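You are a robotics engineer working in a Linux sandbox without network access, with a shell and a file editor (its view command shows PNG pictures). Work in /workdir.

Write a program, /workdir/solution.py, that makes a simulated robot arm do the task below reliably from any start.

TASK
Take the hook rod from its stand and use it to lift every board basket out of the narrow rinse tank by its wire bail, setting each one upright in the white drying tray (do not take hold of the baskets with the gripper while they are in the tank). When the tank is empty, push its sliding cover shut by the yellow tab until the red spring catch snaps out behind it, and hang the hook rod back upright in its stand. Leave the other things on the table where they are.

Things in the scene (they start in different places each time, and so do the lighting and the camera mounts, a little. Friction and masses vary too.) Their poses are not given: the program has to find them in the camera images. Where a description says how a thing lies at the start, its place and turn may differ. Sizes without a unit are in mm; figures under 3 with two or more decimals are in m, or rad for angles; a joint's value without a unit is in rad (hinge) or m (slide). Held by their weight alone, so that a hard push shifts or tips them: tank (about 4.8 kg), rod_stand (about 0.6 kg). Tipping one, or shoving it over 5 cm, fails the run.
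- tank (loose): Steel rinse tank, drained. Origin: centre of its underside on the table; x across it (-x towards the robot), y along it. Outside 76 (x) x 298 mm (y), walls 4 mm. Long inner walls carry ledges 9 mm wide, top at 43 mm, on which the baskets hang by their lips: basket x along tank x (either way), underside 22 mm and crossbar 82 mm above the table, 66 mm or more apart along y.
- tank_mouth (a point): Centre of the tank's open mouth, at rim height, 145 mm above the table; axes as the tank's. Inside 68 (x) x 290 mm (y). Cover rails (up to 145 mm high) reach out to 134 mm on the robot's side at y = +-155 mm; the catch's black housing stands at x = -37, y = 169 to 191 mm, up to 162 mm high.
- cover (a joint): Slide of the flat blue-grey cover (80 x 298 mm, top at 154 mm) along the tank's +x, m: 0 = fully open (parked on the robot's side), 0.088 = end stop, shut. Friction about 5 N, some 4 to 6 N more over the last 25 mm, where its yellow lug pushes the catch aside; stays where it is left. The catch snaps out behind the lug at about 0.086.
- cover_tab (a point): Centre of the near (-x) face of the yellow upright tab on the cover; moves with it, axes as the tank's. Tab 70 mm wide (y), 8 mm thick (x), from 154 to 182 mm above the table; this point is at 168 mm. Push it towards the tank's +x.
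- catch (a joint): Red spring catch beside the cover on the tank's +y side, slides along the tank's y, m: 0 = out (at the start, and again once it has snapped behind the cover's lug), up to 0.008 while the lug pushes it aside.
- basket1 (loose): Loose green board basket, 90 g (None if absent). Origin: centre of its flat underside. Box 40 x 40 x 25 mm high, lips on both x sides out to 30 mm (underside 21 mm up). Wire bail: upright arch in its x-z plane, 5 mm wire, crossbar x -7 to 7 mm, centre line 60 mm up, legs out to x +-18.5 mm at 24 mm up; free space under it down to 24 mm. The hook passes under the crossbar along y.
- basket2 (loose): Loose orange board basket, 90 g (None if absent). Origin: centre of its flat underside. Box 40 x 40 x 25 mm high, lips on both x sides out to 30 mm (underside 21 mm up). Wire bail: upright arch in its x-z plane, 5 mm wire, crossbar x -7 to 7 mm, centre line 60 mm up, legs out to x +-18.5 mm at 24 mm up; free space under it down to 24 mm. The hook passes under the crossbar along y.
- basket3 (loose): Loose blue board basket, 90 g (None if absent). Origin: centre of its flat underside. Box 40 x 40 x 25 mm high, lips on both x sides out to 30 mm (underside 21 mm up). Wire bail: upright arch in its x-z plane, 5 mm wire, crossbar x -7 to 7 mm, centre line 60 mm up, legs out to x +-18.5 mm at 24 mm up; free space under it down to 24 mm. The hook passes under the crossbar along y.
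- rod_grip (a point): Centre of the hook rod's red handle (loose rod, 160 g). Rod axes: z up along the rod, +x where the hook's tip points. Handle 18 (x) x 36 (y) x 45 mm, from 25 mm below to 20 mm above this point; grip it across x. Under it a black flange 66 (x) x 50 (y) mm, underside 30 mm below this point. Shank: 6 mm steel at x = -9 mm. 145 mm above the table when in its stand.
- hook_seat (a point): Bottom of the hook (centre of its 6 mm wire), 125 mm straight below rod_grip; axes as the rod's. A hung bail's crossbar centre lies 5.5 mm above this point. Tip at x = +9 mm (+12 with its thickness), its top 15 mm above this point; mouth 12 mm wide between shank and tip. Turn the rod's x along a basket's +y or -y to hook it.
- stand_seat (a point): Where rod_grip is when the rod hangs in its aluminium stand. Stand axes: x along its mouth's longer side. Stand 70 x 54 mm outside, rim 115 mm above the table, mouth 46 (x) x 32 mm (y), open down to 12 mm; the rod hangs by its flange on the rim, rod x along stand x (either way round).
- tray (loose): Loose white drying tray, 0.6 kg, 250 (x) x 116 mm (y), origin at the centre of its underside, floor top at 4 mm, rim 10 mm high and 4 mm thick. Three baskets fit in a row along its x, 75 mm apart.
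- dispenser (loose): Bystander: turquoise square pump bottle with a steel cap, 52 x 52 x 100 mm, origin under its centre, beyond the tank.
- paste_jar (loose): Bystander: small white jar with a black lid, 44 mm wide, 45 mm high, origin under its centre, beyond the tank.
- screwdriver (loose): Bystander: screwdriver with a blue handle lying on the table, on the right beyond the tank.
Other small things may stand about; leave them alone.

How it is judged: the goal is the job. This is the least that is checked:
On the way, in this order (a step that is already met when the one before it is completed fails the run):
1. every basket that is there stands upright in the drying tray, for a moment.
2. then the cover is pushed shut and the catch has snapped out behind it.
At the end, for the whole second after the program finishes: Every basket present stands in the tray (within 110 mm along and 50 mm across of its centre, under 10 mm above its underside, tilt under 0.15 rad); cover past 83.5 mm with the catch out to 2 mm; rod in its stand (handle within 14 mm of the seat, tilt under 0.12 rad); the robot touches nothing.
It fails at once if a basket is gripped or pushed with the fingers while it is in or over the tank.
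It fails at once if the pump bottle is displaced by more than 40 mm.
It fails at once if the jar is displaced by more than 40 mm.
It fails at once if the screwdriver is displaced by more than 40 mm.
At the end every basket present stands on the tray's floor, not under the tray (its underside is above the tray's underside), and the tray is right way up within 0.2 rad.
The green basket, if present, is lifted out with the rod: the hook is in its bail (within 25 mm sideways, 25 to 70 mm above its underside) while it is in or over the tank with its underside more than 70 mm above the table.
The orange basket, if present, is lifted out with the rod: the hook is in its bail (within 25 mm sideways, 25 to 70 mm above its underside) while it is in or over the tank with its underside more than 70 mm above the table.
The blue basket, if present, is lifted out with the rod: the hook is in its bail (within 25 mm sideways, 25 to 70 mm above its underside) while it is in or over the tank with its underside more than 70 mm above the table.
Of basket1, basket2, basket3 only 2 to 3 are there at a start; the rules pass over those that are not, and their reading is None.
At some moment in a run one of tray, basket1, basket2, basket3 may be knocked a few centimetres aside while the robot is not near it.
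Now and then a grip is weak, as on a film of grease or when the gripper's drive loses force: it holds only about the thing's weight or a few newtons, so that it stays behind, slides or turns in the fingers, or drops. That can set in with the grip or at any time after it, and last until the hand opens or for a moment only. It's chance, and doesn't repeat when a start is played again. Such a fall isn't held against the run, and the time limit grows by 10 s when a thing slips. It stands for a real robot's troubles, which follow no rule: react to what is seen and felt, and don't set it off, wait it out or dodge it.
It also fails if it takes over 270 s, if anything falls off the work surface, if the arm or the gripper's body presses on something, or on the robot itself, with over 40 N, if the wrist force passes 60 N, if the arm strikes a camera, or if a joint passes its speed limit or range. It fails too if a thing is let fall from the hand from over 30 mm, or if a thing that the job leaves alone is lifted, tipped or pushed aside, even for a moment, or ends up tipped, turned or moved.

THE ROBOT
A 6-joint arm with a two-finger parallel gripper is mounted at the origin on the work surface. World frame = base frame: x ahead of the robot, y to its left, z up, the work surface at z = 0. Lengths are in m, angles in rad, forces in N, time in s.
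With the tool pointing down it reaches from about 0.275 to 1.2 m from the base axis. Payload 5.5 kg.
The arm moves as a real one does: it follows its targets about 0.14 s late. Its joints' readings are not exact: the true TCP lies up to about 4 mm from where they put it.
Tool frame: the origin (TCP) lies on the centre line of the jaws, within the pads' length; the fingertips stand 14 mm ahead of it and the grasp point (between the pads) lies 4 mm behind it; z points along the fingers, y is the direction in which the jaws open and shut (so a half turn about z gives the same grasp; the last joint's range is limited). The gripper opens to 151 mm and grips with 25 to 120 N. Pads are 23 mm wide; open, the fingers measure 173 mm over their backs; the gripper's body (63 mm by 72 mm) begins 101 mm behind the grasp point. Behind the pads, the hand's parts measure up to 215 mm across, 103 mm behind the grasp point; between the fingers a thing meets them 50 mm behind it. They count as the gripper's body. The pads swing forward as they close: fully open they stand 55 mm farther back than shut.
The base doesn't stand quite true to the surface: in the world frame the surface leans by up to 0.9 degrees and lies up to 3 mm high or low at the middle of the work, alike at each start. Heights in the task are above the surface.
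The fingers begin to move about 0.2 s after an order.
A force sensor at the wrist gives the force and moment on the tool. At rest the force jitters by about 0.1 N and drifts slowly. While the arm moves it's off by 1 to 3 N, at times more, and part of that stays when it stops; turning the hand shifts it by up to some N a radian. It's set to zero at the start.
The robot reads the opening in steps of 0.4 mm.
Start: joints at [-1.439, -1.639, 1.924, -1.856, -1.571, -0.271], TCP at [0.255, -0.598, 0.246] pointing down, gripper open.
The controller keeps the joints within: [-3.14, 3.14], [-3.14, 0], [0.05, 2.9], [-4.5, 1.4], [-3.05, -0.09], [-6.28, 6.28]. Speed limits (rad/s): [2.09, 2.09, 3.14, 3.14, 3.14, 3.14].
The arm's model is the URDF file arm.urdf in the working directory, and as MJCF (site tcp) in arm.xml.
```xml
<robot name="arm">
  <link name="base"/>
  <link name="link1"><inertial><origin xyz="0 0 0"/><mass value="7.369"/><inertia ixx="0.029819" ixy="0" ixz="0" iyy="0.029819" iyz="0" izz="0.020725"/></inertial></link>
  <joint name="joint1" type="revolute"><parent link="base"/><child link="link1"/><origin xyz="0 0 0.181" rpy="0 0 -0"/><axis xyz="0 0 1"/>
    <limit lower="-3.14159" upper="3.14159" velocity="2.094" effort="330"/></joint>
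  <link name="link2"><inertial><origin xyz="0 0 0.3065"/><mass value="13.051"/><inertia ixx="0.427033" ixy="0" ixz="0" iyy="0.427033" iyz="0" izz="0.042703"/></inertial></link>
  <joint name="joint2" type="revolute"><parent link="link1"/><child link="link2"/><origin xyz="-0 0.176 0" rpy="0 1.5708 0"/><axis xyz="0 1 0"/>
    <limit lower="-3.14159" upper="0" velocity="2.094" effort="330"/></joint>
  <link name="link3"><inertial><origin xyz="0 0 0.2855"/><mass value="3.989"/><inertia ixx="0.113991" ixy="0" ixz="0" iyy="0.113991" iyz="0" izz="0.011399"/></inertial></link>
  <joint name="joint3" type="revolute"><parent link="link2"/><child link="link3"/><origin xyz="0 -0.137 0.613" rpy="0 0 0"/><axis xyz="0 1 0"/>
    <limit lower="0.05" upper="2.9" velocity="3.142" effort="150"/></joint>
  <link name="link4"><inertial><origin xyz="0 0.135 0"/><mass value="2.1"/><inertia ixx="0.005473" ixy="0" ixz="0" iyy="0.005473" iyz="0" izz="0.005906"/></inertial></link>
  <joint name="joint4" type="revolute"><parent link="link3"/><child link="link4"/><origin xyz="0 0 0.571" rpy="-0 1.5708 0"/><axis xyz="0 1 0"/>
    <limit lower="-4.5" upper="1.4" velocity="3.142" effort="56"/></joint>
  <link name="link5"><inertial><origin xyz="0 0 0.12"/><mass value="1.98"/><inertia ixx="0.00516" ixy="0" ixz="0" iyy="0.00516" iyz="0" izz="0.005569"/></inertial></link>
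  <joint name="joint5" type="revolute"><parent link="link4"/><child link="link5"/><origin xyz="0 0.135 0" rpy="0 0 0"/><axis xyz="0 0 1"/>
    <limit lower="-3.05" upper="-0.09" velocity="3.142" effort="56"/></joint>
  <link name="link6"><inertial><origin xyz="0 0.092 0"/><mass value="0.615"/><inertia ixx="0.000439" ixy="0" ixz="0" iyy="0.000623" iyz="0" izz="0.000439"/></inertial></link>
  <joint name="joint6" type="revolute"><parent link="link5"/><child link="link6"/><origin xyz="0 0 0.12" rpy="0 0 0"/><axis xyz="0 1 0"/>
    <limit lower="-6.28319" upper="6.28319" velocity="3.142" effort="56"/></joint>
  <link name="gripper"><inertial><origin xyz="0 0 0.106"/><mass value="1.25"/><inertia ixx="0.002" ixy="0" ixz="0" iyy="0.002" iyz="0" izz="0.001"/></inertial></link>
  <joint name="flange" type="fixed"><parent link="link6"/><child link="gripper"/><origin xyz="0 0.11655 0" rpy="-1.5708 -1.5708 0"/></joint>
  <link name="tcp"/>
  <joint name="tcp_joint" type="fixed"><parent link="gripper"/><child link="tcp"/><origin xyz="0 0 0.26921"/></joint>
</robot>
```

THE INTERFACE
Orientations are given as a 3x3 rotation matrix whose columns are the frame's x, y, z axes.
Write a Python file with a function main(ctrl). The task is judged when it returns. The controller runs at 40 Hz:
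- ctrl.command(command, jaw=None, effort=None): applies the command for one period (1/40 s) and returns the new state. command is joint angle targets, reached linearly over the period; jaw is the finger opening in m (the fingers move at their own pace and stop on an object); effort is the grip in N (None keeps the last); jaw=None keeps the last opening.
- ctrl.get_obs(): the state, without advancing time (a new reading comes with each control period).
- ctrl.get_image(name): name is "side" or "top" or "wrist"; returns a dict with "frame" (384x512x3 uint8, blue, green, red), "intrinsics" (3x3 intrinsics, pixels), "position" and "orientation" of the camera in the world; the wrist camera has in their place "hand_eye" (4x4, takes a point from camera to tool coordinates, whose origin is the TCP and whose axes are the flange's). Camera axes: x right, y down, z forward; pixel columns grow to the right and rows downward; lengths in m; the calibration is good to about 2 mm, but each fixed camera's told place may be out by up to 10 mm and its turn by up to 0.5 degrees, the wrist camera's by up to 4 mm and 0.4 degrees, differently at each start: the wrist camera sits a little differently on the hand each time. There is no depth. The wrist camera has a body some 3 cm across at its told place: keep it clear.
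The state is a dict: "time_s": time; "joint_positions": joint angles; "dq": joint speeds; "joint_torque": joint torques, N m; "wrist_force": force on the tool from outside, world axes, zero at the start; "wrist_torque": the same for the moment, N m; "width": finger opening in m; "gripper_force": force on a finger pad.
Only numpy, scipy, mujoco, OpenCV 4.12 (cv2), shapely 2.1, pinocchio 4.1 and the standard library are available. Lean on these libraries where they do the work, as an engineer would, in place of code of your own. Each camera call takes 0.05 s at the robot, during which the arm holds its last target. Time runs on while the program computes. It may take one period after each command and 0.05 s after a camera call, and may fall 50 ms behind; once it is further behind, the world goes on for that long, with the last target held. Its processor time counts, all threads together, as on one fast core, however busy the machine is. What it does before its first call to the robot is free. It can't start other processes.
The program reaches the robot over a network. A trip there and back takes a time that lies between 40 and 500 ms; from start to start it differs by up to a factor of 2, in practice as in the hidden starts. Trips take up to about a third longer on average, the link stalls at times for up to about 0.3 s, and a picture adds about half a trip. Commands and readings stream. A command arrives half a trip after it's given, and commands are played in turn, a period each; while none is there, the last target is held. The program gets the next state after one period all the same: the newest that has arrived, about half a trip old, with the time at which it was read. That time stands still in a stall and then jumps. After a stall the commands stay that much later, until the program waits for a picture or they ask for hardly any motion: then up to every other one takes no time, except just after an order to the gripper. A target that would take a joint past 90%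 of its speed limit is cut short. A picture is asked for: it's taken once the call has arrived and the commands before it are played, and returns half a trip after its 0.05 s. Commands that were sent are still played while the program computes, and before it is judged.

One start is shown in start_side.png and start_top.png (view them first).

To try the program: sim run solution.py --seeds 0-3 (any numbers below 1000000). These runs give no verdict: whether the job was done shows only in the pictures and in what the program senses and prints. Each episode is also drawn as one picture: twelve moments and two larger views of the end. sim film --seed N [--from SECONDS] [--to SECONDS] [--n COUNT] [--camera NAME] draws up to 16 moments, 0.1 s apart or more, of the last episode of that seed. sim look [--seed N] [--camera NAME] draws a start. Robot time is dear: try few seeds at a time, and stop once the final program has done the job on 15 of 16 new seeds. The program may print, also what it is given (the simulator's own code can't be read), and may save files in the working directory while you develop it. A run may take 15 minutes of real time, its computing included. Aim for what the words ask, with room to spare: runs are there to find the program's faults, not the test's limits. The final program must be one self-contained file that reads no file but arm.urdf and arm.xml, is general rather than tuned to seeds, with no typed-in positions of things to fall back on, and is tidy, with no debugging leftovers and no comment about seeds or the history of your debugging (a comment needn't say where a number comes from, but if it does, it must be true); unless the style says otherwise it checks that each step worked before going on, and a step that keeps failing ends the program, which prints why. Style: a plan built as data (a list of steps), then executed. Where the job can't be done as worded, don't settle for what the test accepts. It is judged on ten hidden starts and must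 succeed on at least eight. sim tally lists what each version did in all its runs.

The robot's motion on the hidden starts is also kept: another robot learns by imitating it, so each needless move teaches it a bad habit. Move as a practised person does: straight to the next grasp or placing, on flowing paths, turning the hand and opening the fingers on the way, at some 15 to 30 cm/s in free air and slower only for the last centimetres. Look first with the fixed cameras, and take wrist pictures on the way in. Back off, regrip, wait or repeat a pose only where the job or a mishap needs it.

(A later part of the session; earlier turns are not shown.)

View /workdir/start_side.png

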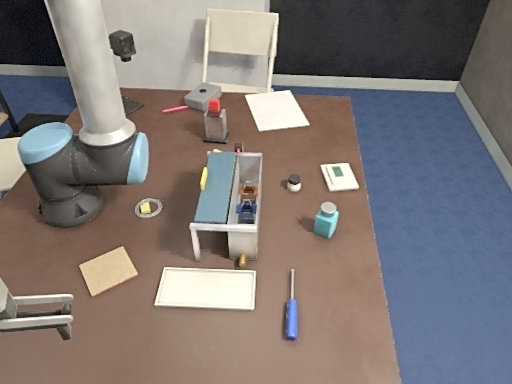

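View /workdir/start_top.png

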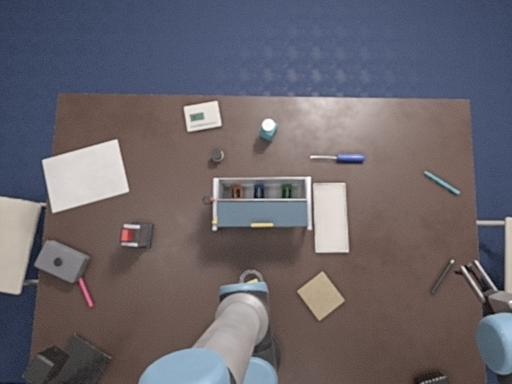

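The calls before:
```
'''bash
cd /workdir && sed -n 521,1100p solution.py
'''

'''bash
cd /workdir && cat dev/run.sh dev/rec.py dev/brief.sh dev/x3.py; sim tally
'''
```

```text
                return False
        return True

    def move(self, *legs, limit=22.0, adjust=lambda T: T):
        """Follow the legs. A push beyond the limit takes the arm back to just before it met it."""
        poses = self.path(legs)
        for i, T in enumerate(poses):
            self.target = adjust(T)
            self.joints = self.inverse(self.target, self.joints)
            self.tick()
            push = np.linalg.norm(self.state["wrist_force"])
            if push > limit:
                self.move(Leg(poses[max(0, i - 16)], NEAR), limit=np.inf)
                raise Mishap(f"met an unexpected push of {push:.0f} N")
            if self.jaw == 0 and (self.empty or self.guard_grip and self.weak):
                self.brake(poses[i:])
                raise Mishap("the grip has given way")

    def brake(self, poses):
        """Come to rest along the next few poses of a path."""
        for k in (1, 2, 3, 3, 4, 4, 4):
            self.target = poses[min(k, len(poses) - 1)]
            self.joints = self.inverse(self.target, self.joints)
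            self.tick()

    def wrist_view(self):
        """A wrist picture, and the tool's pose when it was taken: a moment before the newest reading."""
        self.hold(0.125)
        shot = self.ctrl.get_image("wrist")
        self.state = self.ctrl.get_obs()
        tool = self.forward(self.state["joint_positions"] - 0.07 * self.state["dq"])
        return View(shot, tool @ shot["hand_eye"], [(hand_shape(self.state["width"]), tool)]), tool

    def fixed_view(self, name):
        shot = self.ctrl.get_image(name)
        camera = np.eye(4)
        camera[:3, :3], camera[:3, 3] = shot["orientation"], shot["position"]
        return View(shot, camera)


# ---------------------------------------------------------------------------- the job

Step = namedtuple("Step", "name action args", defaults=((),))
WORK_AREA, WORK_REACH = pose((0.55, 0, 0)), (0.30, 0.60)
FLAT = (0.01, 0.01, 0, 0, 0, 0.1)  # freedoms of a thing that stands on a known surface
HALF_TURN = np.arange(-6, 6) * np.pi / 12
POINT_DOWN = np.diag([1.0, -1, -1, 1])


def show(T):
    return np.r_[T[:3, 3] * 1000, Rotation.from_matrix(T[:3, :3]).as_euler("xyz", degrees=True)].round(1).tolist()


class Job:
    """What is known of the scene, and the steps that act on it."""

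    def __init__(self, ctrl):
        self.arm = Arm(ctrl)
        self.tank = self.tray = self.stand = None
        self.rod = None       # the rod's pose while it is not held
        self.fallen_near = None  # where the rod was last, if it has fallen
        self.grip = None      # the rod's pose in the tool while it is held
        self.profile = None   # how the handle looked when that pose was measured
        self.loose = False    # the grip has given way, so the rod must be taken anew
        self.baskets = {}     # colour: pose
        self.carried = None   # colour of the basket on the hook
        self.level = 0.0      # the table's height as the wrist camera sees it
        self.slide = 0.0      # of the cover
        self.shut = self.done = False
        self.tray_doubt = None  # None until the last look from above

    def say(self, *text):
        print(f"{self.arm.state['time_s']:6.1f} s ", *text)

    def in_tank(self, basket):
        return np.all(np.abs(apply(inv(self.tank), basket[:3, 3])[:2]) < (0.034, 0.145))

    def in_tray(self, basket):
        """Whether the basket stands on the tray's floor, clear of its rim."""
        corners = footprint(inv(self.tray) @ basket, (-0.02, 0.02), (-0.02, 0.02))
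        return box(-0.1235, -0.0565, 0.1235, 0.0565).contains(corners)

    def placed(self):
        return [c for c, basket in self.baskets.items() if c != self.carried and self.in_tray(basket)]

    def on_table(self, T):
        return pose((*T[:2, 3], self.level), yaw_of(T))

    # ---- looking

    def survey(self):
        """Find the tank, its baskets, the tray and the rod with the top camera."""
        view = self.arm.fixed_view("top")
        cover, _ = next(view.find("cover", (0.08, 0.298), 0.154, WORK_AREA, WORK_REACH, np.arange(-5, 6) * 0.12, 0.006))
        cover = view.search(COVER, cover @ pose((-TAB_FACE - 0.04, 0, 0)),
                            twists(x=(-0.008, 0.008, 0.002), y=(-0.018, 0.018, 0.003), yaw=(-0.08, 0.08, 0.02)), gap=1)
        cover, tank_found = view.fit(COVER, cover, FLAT, (2, 1.5))
        self.tank = view.search(TANK_RIM, cover, twists(x=(-0.02, 0, 0.002)), [(COVER, cover)], gap=1)
        self.slide = (inv(self.tank) @ cover)[0, 3]
        self.tray, tray_found = self.find_tray(view, WORK_AREA, WORK_REACH)
        rod_found = self.survey_rod(view)
        self.see_tank_baskets(view, refine=False)
        self.say("tank", show(self.tank), round(tank_found, 2), self.slide, "tray", show(self.tray), tray_found, "rod", show(self.rod), rod_found)
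        for name, found in (("tank", tank_found), ("tray", tray_found), ("rod", rod_found), ("baskets", len(self.baskets))):
            if found < 0.35:
                self.tank = None
                raise Mishap(f"the top camera does not show the {name}")

    def find_tray(self, view, around, reach):
        """Of the white patches of its size in a fixed camera's picture, the one with the tray's outline."""
        fits = []
        for guess, contrast in islice(view.find("white", (0.25, 0.116), 0.01, around, reach, HALF_TURN, 0.008), 5):
            guess = view.search(TRAY, guess, twists(x=(-0.016, 0.016, 0.004), y=(-0.012, 0.012, 0.004),
                                                    yaw=(-0.16, 0.16, 0.04)), most=50)
            fits.append((*view.fit(TRAY, guess, FLAT, (3, 2, 1.5)), contrast))
        tray, found, _ = max(fits, key=lambda fit: fit[1] ** 2 * fit[2])
        return facing(tray, 0.0), found

    def survey_rod(self, view):
        fits = []
        for guess, contrast in islice(view.find("red", (0.026, 0.026), 0.16, WORK_AREA, WORK_REACH, [0], 0.004), 3):
            guess, _ = next(view.find("red", (0.02, 0.036), 0.16, guess, (0.008, 0.008), HALF_TURN, 0.002))
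            fits.append((*view.fit(HANDLE, at_height(guess, HANDLE_HEIGHT), FLAT, (2, 1.5)), contrast))
        self.rod, found, _ = max(fits, key=lambda fit: fit[1] * fit[2])
        return found

    def look(self):
        """A wrist picture. If the rod has moved in the hand, its new grip is measured."""
        view, tool = self.arm.wrist_view()
        if self.grip is None:
            return view
        if self.arm.empty:
            raise Mishap("the rod is not in the hand")
        profile = self.handle_profile(view, tool)
        match = cv2.matchTemplate(profile, self.profile[14:-14], cv2.TM_CCOEFF_NORMED)
        shift = (np.argmax(match) - 14) / 2
        self.say("  in hand", shift, round(float(match.max()), 2), round(self.arm.state["gripper_force"]))
        if abs(shift) >= SLIP_PIXELS or match.max() < 0.3:
            rod, found = self.find_in_hand(view, tool @ self.grip)
            self.say("  SLIP", found, show(inv(tool @ self.grip) @ rod))
            self.say("the rod has slipped in the hand")
            self.grip, self.loose = inv(tool) @ rod, True
            self.profile = self.handle_profile(view, tool)
        self.loose |= self.arm.weak
        view.screens.append((ROD, tool @ self.grip))
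        return view

    def handle_profile(self, view, tool):
        """Edge strength down a strip of the picture along the handle, in half pixels."""
        column, row = view.project((tool @ self.grip)[:3, 3])
        strip = sample(view.image, np.dstack(np.meshgrid(column + np.arange(-5, 6), row + np.arange(-55, 60, 0.5)))).mean(axis=1)
        return np.tanh(np.abs(strip[4:] - strip[:-4]).mean(axis=1, keepdims=True) / 20)

    def find_in_hand(self, view, expected):
        """The rod's pose after it has slid or turned between the pads."""
        across_x = abs(self.grip[1, 0]) > 0.7
        side, turn = ("y", "roll") if across_x else ("x", "pitch")
        wide = twists(z=(-0.036, 0.009, 0.003), **{side: (-0.012, 0.012, 0.002), turn: (-0.48, 0.48, 0.04)})
        fine = twists(z=(-0.004, 0.004, 0.001), **{side: (-0.003, 0.003, 0.001), turn: (-0.1, 0.1, 0.0125)})
        rod = view.search(ROD, view.search(ROD, expected, wide, most=90), fine)
        return view.fit(ROD, rod, (0.002, 0.002, 0.003, 0.03 * across_x, 0.03 * (not across_x), 0), (2.5, 1.5))

    def find_cover(self, view, along):
        """The cover's frame, which is the tank's when the cover is fully open, near where it should be."""
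        guess = self.on_table(self.tank) @ pose((self.slide, 0, 0))
        cover = view.search(COVER, guess, twists(x=(*along, 0.002), y=(-0.024, 0.024, 0.003), yaw=(-0.03, 0.03, 0.015)), most=60)
        cover, found = view.fit(COVER, cover, (0.005, 0.005, 0.0015, 0.002, 0.002, 0.03), (4, 3, 2, 1.5))
        self.say("  cover", show(cover), round(found, 2))
        if found < 0.45:
            raise Mishap("the wrist camera does not show the cover")
        return cover

    def see_tank(self, view):
        """Measure the tank and the slide of its open cover."""
        cover = self.find_cover(view, (-0.026, 0.026))
        screens = [(COVER, cover)]
        tank = view.search(TANK_RIM, cover, twists(x=(-0.025, 0.004, 0.001), y=(-0.006, 0.006, 0.002),
                                                   yaw=(-0.024, 0.024, 0.008)), screens)
        tank, found = view.fit(TANK_RIM, tank, (0.003, 0.003, 0.001, 0.002, 0.001, 0.02), (3, 2, 1.5), screens)
        if found < 0.45:
            raise Mishap("the wrist camera does not show the tank")
        cover, _ = view.fit(COVER, tank @ pose(((inv(tank) @ cover)[0, 3], 0, 0)), (0.003, 0, 0, 0, 0, 0))
        self.slide = (inv(tank) @ cover)[0, 3]
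        tank, _ = view.fit(Shape(RIM + cover_boxes(self.slide), spacing=6.0), tank,
                           (0.002, 0.002, 0.001, 0.002, 0.001, 0.01), (2, 1.5))
        rim = tank @ pose((0.036, 0, 0.145))
        self.tank = along_sight(rim, view.origin, (rim[2, 3] + self.level + 0.145) / 2) @ inv(rim) @ tank
        self.say("  tank", show(self.tank), round(found, 2), round(self.slide * 1000, 1))

    def see_tank_baskets(self, view, refine=True):
        """Note where along the tank the baskets hang; returns their colours."""
        seen = []
        for colour, shape in BASKETS.items():
            basket, contrast = next(view.find(colour, (0.05, 0.04), 0.025, self.tank @ pose((0, 0, LEDGE)),
                                              (0, 0.125), [0], 0.002))
            if contrast > 2:
                self.say("   ", colour, round(contrast, 1))
            if contrast > PRESENT:
                basket = self.tank @ pose((0, (inv(self.tank) @ basket)[1, 3], LEDGE))
                if refine:
                    basket, found = view.fit(shape, basket, (0.0015, 0.005, 0, 0, 0, 0.03), screens=[(TANK_WALLS, self.tank)])
                    self.say("   ", colour, show(inv(self.tank) @ basket), round(found, 2))
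                self.baskets[colour] = basket
                seen.append(colour)
        return seen

    def find_standing(self, view, colour, around, reach=(0.085, 0.07)):
        """A basket that stands near a guess, perhaps partly hidden: its pose and how well it fits."""
        guess, contrast = next(view.find(colour, (0.058, 0.04), 0.025, around, reach, HALF_TURN, 0.003))
        best = (guess, 0.0)
        for start in (guess, pose(guess[:3, 3], yaw_of(around)), guess @ pose(yaw=np.pi / 2)):
            if contrast > 6 and best[1] < 0.85:
                start = view.search(BASKETS[colour], start, twists(x=(-0.018, 0.018, 0.002), y=(-0.01, 0.01, 0.002),
                                                                   yaw=(-0.36, 0.36, 0.12)), most=50)
                fit = view.fit(BASKETS[colour], start, (0.005, 0.005, 0.002, 0.06, 0.06, 0.2), (3, 2, 1.5, 1.5))
                best = max(best, fit, key=lambda fit: fit[1])
        self.say("   ", colour, "standing", show(inv(self.tray) @ best[0]), round(contrast, 1), round(best[1], 2))
        return best

    def see_standing(self, view, colour):
        basket, found = self.find_standing(view, colour, self.baskets[colour])
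        if found > 0.5:
            self.baskets[colour] = basket
        return found > 0.5

    def find_hanging(self, view, colour):
        """A basket that swings on the hook: its pose, its colour's contrast there and how well it fits."""
        seat = self.arm.tool @ self.grip @ pose((0, 0, -HOOK_DROP))
        guess = pose(seat[:3, 3] - (0, 0, HANG), yaw_of(seat) + np.pi / 2)
        _, contrast = next(view.find(colour, (0.058, 0.04), 0.025, guess, (0.008, 0.014), [0], 0.002))
        swings = twists(x=(-0.006, 0.006, 0.002), y=(-0.018, 0.018, 0.002), yaw=(-0.3, 0.3, 0.1))
        swings[:, 3] = swings[:, 1] / 0.06
        basket, found = view.fit(BASKETS[colour], view.search(BASKETS[colour], guess, swings, most=60),
                                 (0.005, 0.005, 0.002, 0.05, 0.05, 0.2), (3, 2, 1.5))
        self.say("   ", colour, "hanging", show(inv(guess) @ basket), round(contrast, 1), round(found, 2))
        return basket, contrast, found

    def see_tray(self, view):
        """Note where the tray and the baskets in it are now; returns the colours seen there."""
        guess, tank = self.on_table(self.tray), [(TANK_WALLS, self.tank)]
        tray = view.search(TRAY, guess, twists(x=(-0.09, 0.09, 0.005), y=(-0.09, 0.09, 0.005),
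                                               yaw=(-0.32, 0.32, 0.08)), tank, gap=2.5, most=50)
        tray, found = view.fit(TRAY, tray, (0.01, 0.01, 0.0007, 0, 0, 0.1), (8, 4, 2, 1.5), tank)
        self.say("  tray", show(tray), round(found, 2))
        if found < 0.5:
            self.move_tray(self.find_tray(self.arm.fixed_view("top"), guess, (0.15, 0.15))[0])
            raise Mishap("the tray is not where it was")
        self.move_tray(tray)
        return [c for c in self.placed() if self.see_standing(view, c)]

    def move_tray(self, tray):
        for colour in self.placed():
            self.baskets[colour] = tray @ inv(self.tray) @ self.baskets[colour]
        self.tray = tray

    # ---- moving

    def rod_leg(self, rod, speed=FAST, blend=0.0):
        return Leg(rod @ inv(self.grip), speed, blend)

    def hook_leg(self, seat, speed=FAST, blend=0.0):
        return self.rod_leg(seat @ pose((0, 0, HOOK_DROP)), speed, blend)

    def seat_for(self, frame):
        """A hook pose at a frame's origin, with the tip along its y and the camera on its +x side."""
        return frame @ pose(yaw=-np.sign(self.grip[1, 0]) * np.pi / 2)

    def beside_tray(self):
        """Above the tray's edge nearest the tank, from where the camera sees all of it."""
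        side = np.sign(apply(inv(self.tray), self.tank[:3, 3])[1])
        return self.hook_leg(at_height(self.seat_for(self.tray @ pose((-0.01, 0.065 * side, 0))), CLEAR + 0.02))

    def travel(self, leg):
        """Go to a pose up in the clear; first straight up, if a mishap has left the hand low."""
< truncated lines 275-320 >
... self.loose and abs(rod[0, 0]) > 0.5 else 0.0
        return facing(pose(rod[:3, 3], yaw_of(rod) + np.pi / 2), heading) @ pose(pitch=LEAN) @ POINT_DOWN

    def see_hung_rod(self):
        """Measure the rod in its stand from just above; returns where it was seen from."""
        view = self.look()
        rod, _ = next(view.find("red", (0.018, 0.04), 0.015, self.rod, (0.03, 0.03), HALF_TURN, 0.0015))
        rod = view.search(HANDLE, rod, twists(x=(-0.004, 0.004, 0.001), y=(-0.012, 0.012, 0.0015), yaw=(-0.25, 0.25, 0.05)))
        rod, found = view.fit(HANDLE, rod, (0.005, 0.005, 0.004, 0.002, 0.002, 0.1), (4, 3, 2, 1.5))
        self.say("  rod", show(rod), round(found, 2))
        if found < 0.5:
            self.fallen_near = None if self.stand is None else self.rod[:3, 3]
            raise Mishap("the rod is not in its stand")
        self.rod = pose(rod[:3, 3], yaw_of(rod))
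        return view.origin

    def close_hand(self):
        arm = self.arm
        arm.jaw = 0.0
        arm.hold(1.2, until=lambda: arm.state["gripper_force"] > 0.7 * LIGHT_GRIP)
        if arm.weak or arm.empty:
            raise Mishap("the fingers have no hold on the rod")
        arm.guard_grip = True

    def take_rod(self):
        arm = self.arm
        arm.jaw, arm.effort = OPENING, LIGHT_GRIP
        arm.hold(0.6 * (arm.state["width"] < 0.03), until=lambda: arm.state["width"] > 0.03)
        self.travel(Leg(at_height(self.grasp(self.rod), HANDLE_HEIGHT + 0.08)))
        eye = self.see_hung_rod()
        grasp = self.grasp(self.rod)
        arm.move(Leg(pose((0, 0, 0.03)) @ grasp, NEAR, 0.02), Leg(pose((0, 0, 0.001)) @ grasp, 0.1))
        self.close_hand()
        closed_at = arm.target
        self.grip, self.loose, self.profile = inv(closed_at) @ self.rod, False, None
        arm.move(Leg(pose((0, 0, CLEAR + HOOK_DROP - HANDLE_HEIGHT)) @ closed_at, 0.22), limit=30)
        lifted, tool = arm.wrist_view()
        self.see_empty_stand(lifted, [(ROD, tool @ self.grip)])
        self.rod = along_sight(self.rod, eye, self.level + HANDLE_HEIGHT)  # the stand's rim gives the better depth
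        self.measure_grip(lifted, tool, tool @ inv(closed_at) @ self.rod)

    def see_empty_stand(self, view, screens):
        under = self.rod @ pose((0, 0, -HANDLE_HEIGHT)) if self.stand is None else self.stand
        near = twists(x=(-0.012, 0.012, 0.002), y=(-0.012, 0.012, 0.002), yaw=(-0.2, 0.2, 0.1))
        fits = [view.fit(STAND, view.search(STAND, under @ pose(yaw=yaw), near, screens),
                         (0.005, 0.005, 0.004, 0, 0, 0.1), (4, 2.5, 1.5, 1.5), screens) for yaw in (0, np.pi / 2)]
        stand, found = max(fits, key=lambda fit: fit[1])
        self.say("  stand", show(stand), round(found, 2))
        stand = stand if found > 0.5 else under
        self.stand = pose(stand[:3, 3], yaw_of(stand))
        self.level = self.stand[2, 3]

    def measure_grip(self, view, tool, expected):
        """With the rod just lifted: how it sits in the hand, and which way its tip points."""
        rod = view.search(HANDLE, expected, twists(x=(-0.008, 0.008, 0.001), yaw=(-0.04, 0.04, 0.02)))
        rod, found = view.fit(HANDLE, rod, (0.002, 0.001, 0.0002, 0.001, 0.003, 0.03), (3, 2, 1.5))
        self.say("  grip", show(inv(expected) @ rod), round(found, 2))
        if found < 0.55 or abs((inv(expected) @ rod)[1, 3]) > 0.002:
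            slid, _ = self.find_in_hand(view, rod)
            self.say("  SLIP?", show(inv(expected) @ slid))
            if np.linalg.norm((inv(expected) @ slid)[1:3, 3]) > 0.004:
                rod, self.loose = slid, True

        def shank_contrast(T):
            pixels = view.project(apply(T, [[-0.009, 0, z] for z in np.linspace(-0.107, -0.087, 10)]))
            return view.contrast(pixels, np.tile([1.0, 0], (10, 1)), np.float32([EITHER] * 10), 4)[1].mean()

        self.say("  shank", shank_contrast(rod), shank_contrast(rod @ pose(yaw=np.pi)))
        self.grip = inv(tool) @ max(rod, rod @ pose(yaw=np.pi), key=shank_contrast)
        self.profile = self.handle_profile(view, tool)
        if self.loose:
            raise Mishap("the rod has slipped in the hand")

    def lift_basket(self, colour):
        """Hook a basket and carry it to above the tray."""
        for _ in range(2):
            approach = self.seat_at(colour)
            self.travel(self.hook_leg(at_height(approach @ pose((-STANDOFF, 0, 0)), CLEAR)))
            view = self.look()
            if self.loose:
                raise Mishap("the grip does not hold")
            if self.in_tank(self.baskets[colour]):
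                self.see_tank(view)
                seen = colour in self.see_tank_baskets(view)
            else:
                seen = self.see_standing(view, colour)
            if not seen:
                self.find_basket(view, colour)
                raise Mishap(f"the {colour} basket is not where it was")
            seat = self.seat_at(colour)
            if np.linalg.norm(turn_between(approach, seat)) < 0.5:
                break
        self.carried = colour
        past = 0.0005 if self.in_tank(seat) else 0.004  # a basket that may stand askew is felt for with the shank
        above_slot = self.seat_for(self.tray @ pose((max(0.0, self.next_slot()), 0, 0)))
        self.arm.move(self.hook_leg(at_height(seat @ pose((-STANDOFF, 0, 0)), CLEAR - 0.03), NEAR, 0.018),
                      self.hook_leg(seat @ pose((-STANDOFF, 0, PASS + 0.015)), 0.2, 0.012),
                      self.hook_leg(seat @ pose((-STANDOFF, 0, PASS)), SLOW, 0.002),
                      self.hook_leg(seat @ pose((past, 0, PASS)), SLOW, 0.001),
                      self.hook_leg(seat @ pose((past, 0, HANG + 0.008)), SLOW, 0.005),
                      self.hook_leg(at_height(seat, CLEAR + HANG), 0.2, 0.035),
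                      self.hook_leg(at_height(above_slot, CLEAR + HANG), CARRY))

    def find_basket(self, view, colour):
        """Look for a basket that has gone missing: on the hook, in and around the tray, then in the tank."""
        hanging = self.find_hanging(view, colour)[2]
        basket, standing = self.find_standing(view, colour, self.tray, (0.22, 0.17))
        if hanging > max(standing, 0.55):
            self.carried = colour
        elif standing > 0.5:
            self.baskets[colour] = basket
        elif colour not in self.see_tank_baskets(self.arm.fixed_view("top"), refine=False):
            self.tray_doubt = True

    def set_down(self, colour):
        """Stand the carried basket in the tray, draw the hook out of its bail and check the tray."""
        above_slot = at_height(self.seat_for(self.tray @ pose((max(0.0, self.next_slot()), 0, 0))), CLEAR + HANG)
        if not np.allclose(self.hook_leg(above_slot).tool, self.arm.target, atol=0.01):
            self.travel(self.hook_leg(above_slot))
        view = self.look()
        basket, contrast, found = self.find_hanging(view, colour)
        if contrast < 8 and found < 0.55:
            self.carried = None
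            raise Mishap(f"the {colour} basket is not on the hook")
        view.screens.append((BASKETS[colour], basket))
        self.see_tray(view)
        seat, placed_before = self.free_seat(), len(self.placed())
        self.arm.move(self.hook_leg(seat @ pose((0, 0, HANG + 0.085)), 0.24, 0.04),
                      self.hook_leg(seat @ pose((0, 0, HANG + 0.012)), NEAR, 0.012),
                      self.hook_leg(seat @ pose((0, 0, PASS)), SLOW, 0.003),
                      self.hook_leg(seat @ pose((-STANDOFF, 0, PASS)), SLOW, 0.003),
                      self.hook_leg(seat @ pose((-STANDOFF, 0, 0.11)), NEAR, 0.035), self.beside_tray())
        self.carried, self.baskets[colour] = None, seat @ pose(yaw=np.pi / 2)
        view = self.look()
        if colour not in self.see_tray(view):
            self.find_basket(view, colour)
            raise Mishap(f"the {colour} basket does not stand where it was put")
        if self.loose:
            raise Mishap("the grip does not hold")
        if len(self.placed()) <= placed_before:
            raise Mishap("a basket does not stand clear of the tray's rim")

    def shut_cover(self):
        """Push the tab with the shank while the flange bears down on it, so that the tank stays put."""
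        arm = self.arm
        heading = self.seat_for(pose(yaw=np.pi / 2))
        tip_ahead = heading[0, 0]
        tilt = np.arctan2(0.023 + 0.009 * tip_ahead, 0.08)  # keeps the hook off the tank's wall
        from_notch = pose(pitch=tilt) @ pose((0.009 * tip_ahead - 0.003, 0, 0.030 + 0.008 * np.sin(tilt))) @ heading

        def notch_leg(slide, lift, speed=FAST, blend=0.0, y=0.015):
            return self.rod_leg(self.tank @ pose((TAB_FACE + slide, y, TAB_TOP + lift)) @ from_notch, speed, blend)

        def bear_down(T):
            if (T[:3, 3] - press_from) @ self.tank[:3, 0] < 0:
                return T
            z, force = arm.target[2, 3], arm.state["wrist_force"][2]
            if force < PRESS[0]:
                z = np.clip(arm.tool[2, 3] - 0.0022, z - 0.0004, z)
            return at_height(T, z + 0.0001 * (force > PRESS[1]))

        self.travel(notch_leg(self.slide - 0.016, 0.11))
        view = self.look()
        self.tank = self.find_cover(view, (-0.016, 0.016)) @ pose((-self.slide, 0, 0))
        if self.slide < 0.03 and self.see_tank_baskets(view):
            raise Mishap("the tank is not empty")
        if self.loose:
            raise Mishap("the grip does not hold")
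        start = self.slide
        arm.effort = FIRM_GRIP
        press_from = notch_leg(start + 0.002, 0).tool[:3, 3]
        try:
            arm.move(notch_leg(start - 0.016, 0.002, 0.22, 0.012), notch_leg(max(0.04, start - 0.01), 0.002, SLOW, 0.003),
                     notch_leg(COVER_TRAVEL + 0.0022, 0.002, 0.035), limit=50, adjust=bear_down)
            arm.hold(0.1)
            self.say("  notch", apply(inv(self.tank), (arm.tool @ self.grip @ inv(from_notch))[:3, 3]), arm.state["wrist_force"])
        finally:
            self.slide = apply(inv(self.tank), (arm.target @ self.grip @ inv(from_notch))[:3, 3])[0] - TAB_FACE
        arm.move(notch_leg(self.slide - 0.016, 0.012, 0.08, 0.006), notch_leg(self.slide - 0.022, 0.12, y=0.075), limit=55)
        arm.effort = LIGHT_GRIP
        self.see_catch(self.look())
        if not self.shut:
            raise Mishap("the catch has not snapped out")

    def see_catch(self, view):
        """Measure the cover against the nose of the catch, which stands fixed along the tank's x."""
        cover = self.find_cover(view, (-0.06, 0.02))
        middle, cell = np.array([-0.08, 0.159]), 0.0005
        red = view.colour_map("red", cover @ pose((*middle, 0.153)), (0.06, 0.009), cell)
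        rows, columns = np.nonzero(red > max(25, 0.35 * red.max()))
        if len(rows) < 20:
            raise Mishap("the wrist camera does not show the catch")
        nose_x = middle[0] + (np.median(columns) - red.shape[1] // 2) * cell
        nose_tip = middle[1] + (np.percentile(rows, 2) - red.shape[0] // 2) * cell
        self.slide = CATCH_X - nose_x
        self.tank = cover @ pose((-self.slide, 0, 0))
        self.shut = self.slide > 0.084 and nose_tip < 0.1585
        self.say("  catch", show(self.tank), self.slide, nose_tip, red.max())

    def seated(self, lift):
        """The rod over its stand, that way round which the hand reaches best: leaning away from the base."""
        def effort(rod):
            tool, outward = rod @ inv(self.grip), rod[:2, 3] / np.linalg.norm(rod[:2, 3])
            turn = turn_between(pointing_down(self.arm.target), pointing_down(tool))
            return np.linalg.norm(turn) + 12 * (tool[:2, 2] @ outward) * np.linalg.norm(tool[:2, 2]) ** 2

        return min((self.stand @ pose((0, 0, HANDLE_HEIGHT + lift), yaw) for yaw in (0, np.pi)), key=effort)

    def hang_rod(self):
        arm = self.arm
        self.travel(self.rod_leg(self.seated(CLEAR + HOOK_DROP - HANDLE_HEIGHT)))
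        view = self.look()
        stand = view.search(STAND, self.stand, twists(x=(-0.014, 0.014, 0.002), y=(-0.014, 0.014, 0.002), yaw=(-0.1, 0.1, 0.05)))
        stand, found = view.fit(STAND, stand, (0.005, 0.005, 0.002, 0, 0, 0.05))
        self.say("  stand", show(stand), round(found, 2))
        if found > 0.6:
            self.stand = stand
        if self.shut and not self.loose and not self.tray_looks_right():
            raise Mishap("the tray does not look as it was left")
        self.rod = self.seated(0)
        arm.move(self.rod_leg(self.seated(0.115), NEAR, 0.03), self.rod_leg(self.seated(0.014), NEAR, 0.008),
                 self.rod_leg(self.seated(0.005 if self.loose else 0.0), 0.04), limit=30)
        self.grip, arm.jaw = None, OPENING
        arm.hold(1.0, until=lambda: arm.state["width"] > (0.05 if self.loose else 0.03))
        arm.move(Leg(pose((0, 0, 0.08)) @ arm.target, 0.2), limit=35)
        if self.work_left():
            return
        if self.loose:
            self.travel(Leg(at_height(self.grasp(self.rod), HANDLE_HEIGHT + 0.08)))
        hung = self.rod
        self.see_hung_rod()
        self.say("  hung", show(inv(hung) @ self.rod))
        if np.linalg.norm((self.rod - hung)[:3, 3]) > 0.011:
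            raise Mishap("the rod does not hang in the middle of its stand")
        self.done = True

    def find_fallen_rod(self):
        """Look from two sides at where the rod fell, then closely at how it lies. None if it is in its stand."""
        arm, views = self.arm, []
        outward = np.arctan2(*self.fallen_near[1::-1])
        lookout = pose((*self.fallen_near[:2], 0.33), outward)
        for shift in ((-0.02, 0.05, 0), (-0.09, -0.05, 0)):
            place = lookout @ pose(shift)
            place[:2, 3] *= max(1, 0.34 / np.linalg.norm(place[:2, 3]))
            self.travel(Leg(place @ POINT_DOWN))
            views.append(self.look())
        views += [arm.fixed_view("top"), arm.fixed_view("side")]
        points = twists(x=(-0.24, 0.24, 0.008), y=(-0.24, 0.24, 0.008), z=(0.012, 0.22, 0.008))[:, :3] + (*self.fallen_near[:2], 0)
        points = points[np.linalg.norm(points - apply(self.tank, (CATCH_X, 0.178, 0.153)), axis=1) > 0.04]
        centre, score = find_red(views, points)
        self.say("  red", centre, score)
        if score < 0.25:
            raise Mishap("no camera shows the rod")
        if np.linalg.norm(centre - apply(self.stand, (0, 0, HANDLE_HEIGHT))) < 0.03:
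            return None
        self.travel(Leg(pose((*centre[:2], max(0.22, centre[2] + 0.1)), outward) @ pose((-0.03, 0, 0)) @ POINT_DOWN))
        view = self.look()
        floor = self.level + (0.154 if centre[2] > 0.15 else TRAY_FLOOR * self.in_tray(pose(centre)))
        rod, found = max((view.fit(ROD, rod @ pose(yaw=yaw), (0.003, 0.003, 0.003, 0.02, 0.02, 0.02), (6, 4, 2.5, 1.5))
                          for rod in match_rod([view, *views[:2]], centre, floor) for yaw in (0, np.pi)),
                         key=lambda fit: fit[1])
```

```text
cd /workdir; cat solution.py ${EXTRA:-/dev/null} dev/rec.py > dev/try.py; sim run dev/try.py --seeds $1


_main = main
def main(ctrl):
    import pickle, traceback
    class R:
        def __init__(s): s.log=[]; s.pics=[]; s.calls=[]
        def command(s,q,jaw=None,effort=None):
            o=ctrl.command(q,jaw=jaw,effort=effort); s.log.append((np.array(q),jaw,o)); s.calls.append(('c',o)); return o
        def get_obs(s):
            o=ctrl.get_obs(); s.calls.append(('o',o)); return o
        def get_image(s,n):
            c=ctrl.get_image(n); s.pics.append(dict(c,name=n,obs=ctrl.get_obs(),tick=len(s.log))); s.calls.append(('i',c)); return c
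    r=R()
    try: _main(r)
    except Exception: print(traceback.format_exc())
    key='%d'%int(abs(r.pics[0]['position'][0]*1e6))
    print('saved',key)
    pickle.dump((r.pics,r.log,r.calls),open('/workdir/data/r_%s.pkl'%key,'wb'))
grep -vE "in hand -?0\.[05] (0\.[456789]|1)|survey the|0.0 s      |standing.* (0\.[89][0-9]*|1.0)$|drawn|  printed|(cover|tank|tray|stand|green|blue|orange|hanging) \[.* (0\.[89][0-9]*|1.0)( -?[0-9.]+)?$|s  (lift the|set down|shut the|hang up the rod$)"


_g=Job.grasp;_fs=Job.free_seat;N=[0]
Job.grasp=lambda s,rod:_g(s,rod) if s.stand is not None else facing(pose(rod[:3,3],yaw_of(rod)+np.pi/2),np.pi)@pose(pitch=LEAN)@POINT_DOWN
def fs(s):
    seat=_fs(s);N[0]+=1;side=-np.sign(apply(inv(s.tray),s.tank[:3,3])[1])
    if N[0]==1:return pose(s.tray[:3,1]*side*.045+[0,0,.002])@seat
    if N[0]==3:return pose(s.tray[:3,1]*side*.095-[0,0,.004])@seat@pose(yaw=.5)
    return seat
Job.free_seat=fs
version 1, dev/p0.py: 2 runs, on seeds 0-1; peak wrist force 0 N, highest fall 0 mm, largest shift of a thing to be left alone 0 mm
version 2, dev/p1.py: 1 runs, on seeds 0; peak wrist force 9 N, highest fall 0 mm, largest shift of a thing to be left alone 0 mm
version 3, dev/try.py: 1 runs, on seeds 0; peak wrist force 9 N, highest fall 3 mm, largest shift of a thing to be left alone 0 mm
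version 4, dev/try.py: 1 runs, on seeds 0; peak wrist force 11 N, highest fall 0 mm, largest shift of a thing to be left alone 0 mm
version 5, dev/try.py: 1 runs, on seeds 0; peak wrist force 19 N, highest fall 0 mm, largest shift of a thing to be left alone 0 mm
version 6, dev/try.py: 1 runs, on seeds 0; peak wrist force 47 N, highest fall 0 mm, largest shift of a thing to be left alone 0 mm
version 7, dev/try.py: 3 runs, on seeds 1-3; peak wrist force 36 N, highest fall 2 mm, largest shift of a thing to be left alone 0 mm
version 8, dev/try.py: 4 runs, on seeds 4-7; peak wrist force 32 N, highest fall 3 mm, largest shift of a thing to be left alone 0 mm
version 9, dev/try.py: 6 runs, on seeds 8-13; peak wrist force 34 N, highest fall 3 mm, largest shift of a thing to be left alone 0 mm
version 10, dev/try.py: 2 runs, on seeds 14-15; peak wrist force 24 N, highest fall 59 mm, largest shift of a thing to be left alone 0 mm
version 11, dev/try.py: 1 runs, on seeds 16; peak wrist force 7 N, highest fall 2 mm, largest shift of a thing to be left alone 0 mm
version 12, dev/try.py: 1 runs, on seeds 17; peak wrist force 8 N, highest fall 134 mm, largest shift of a thing to be left alone 0 mm
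The program as it stands hasn't run.
```

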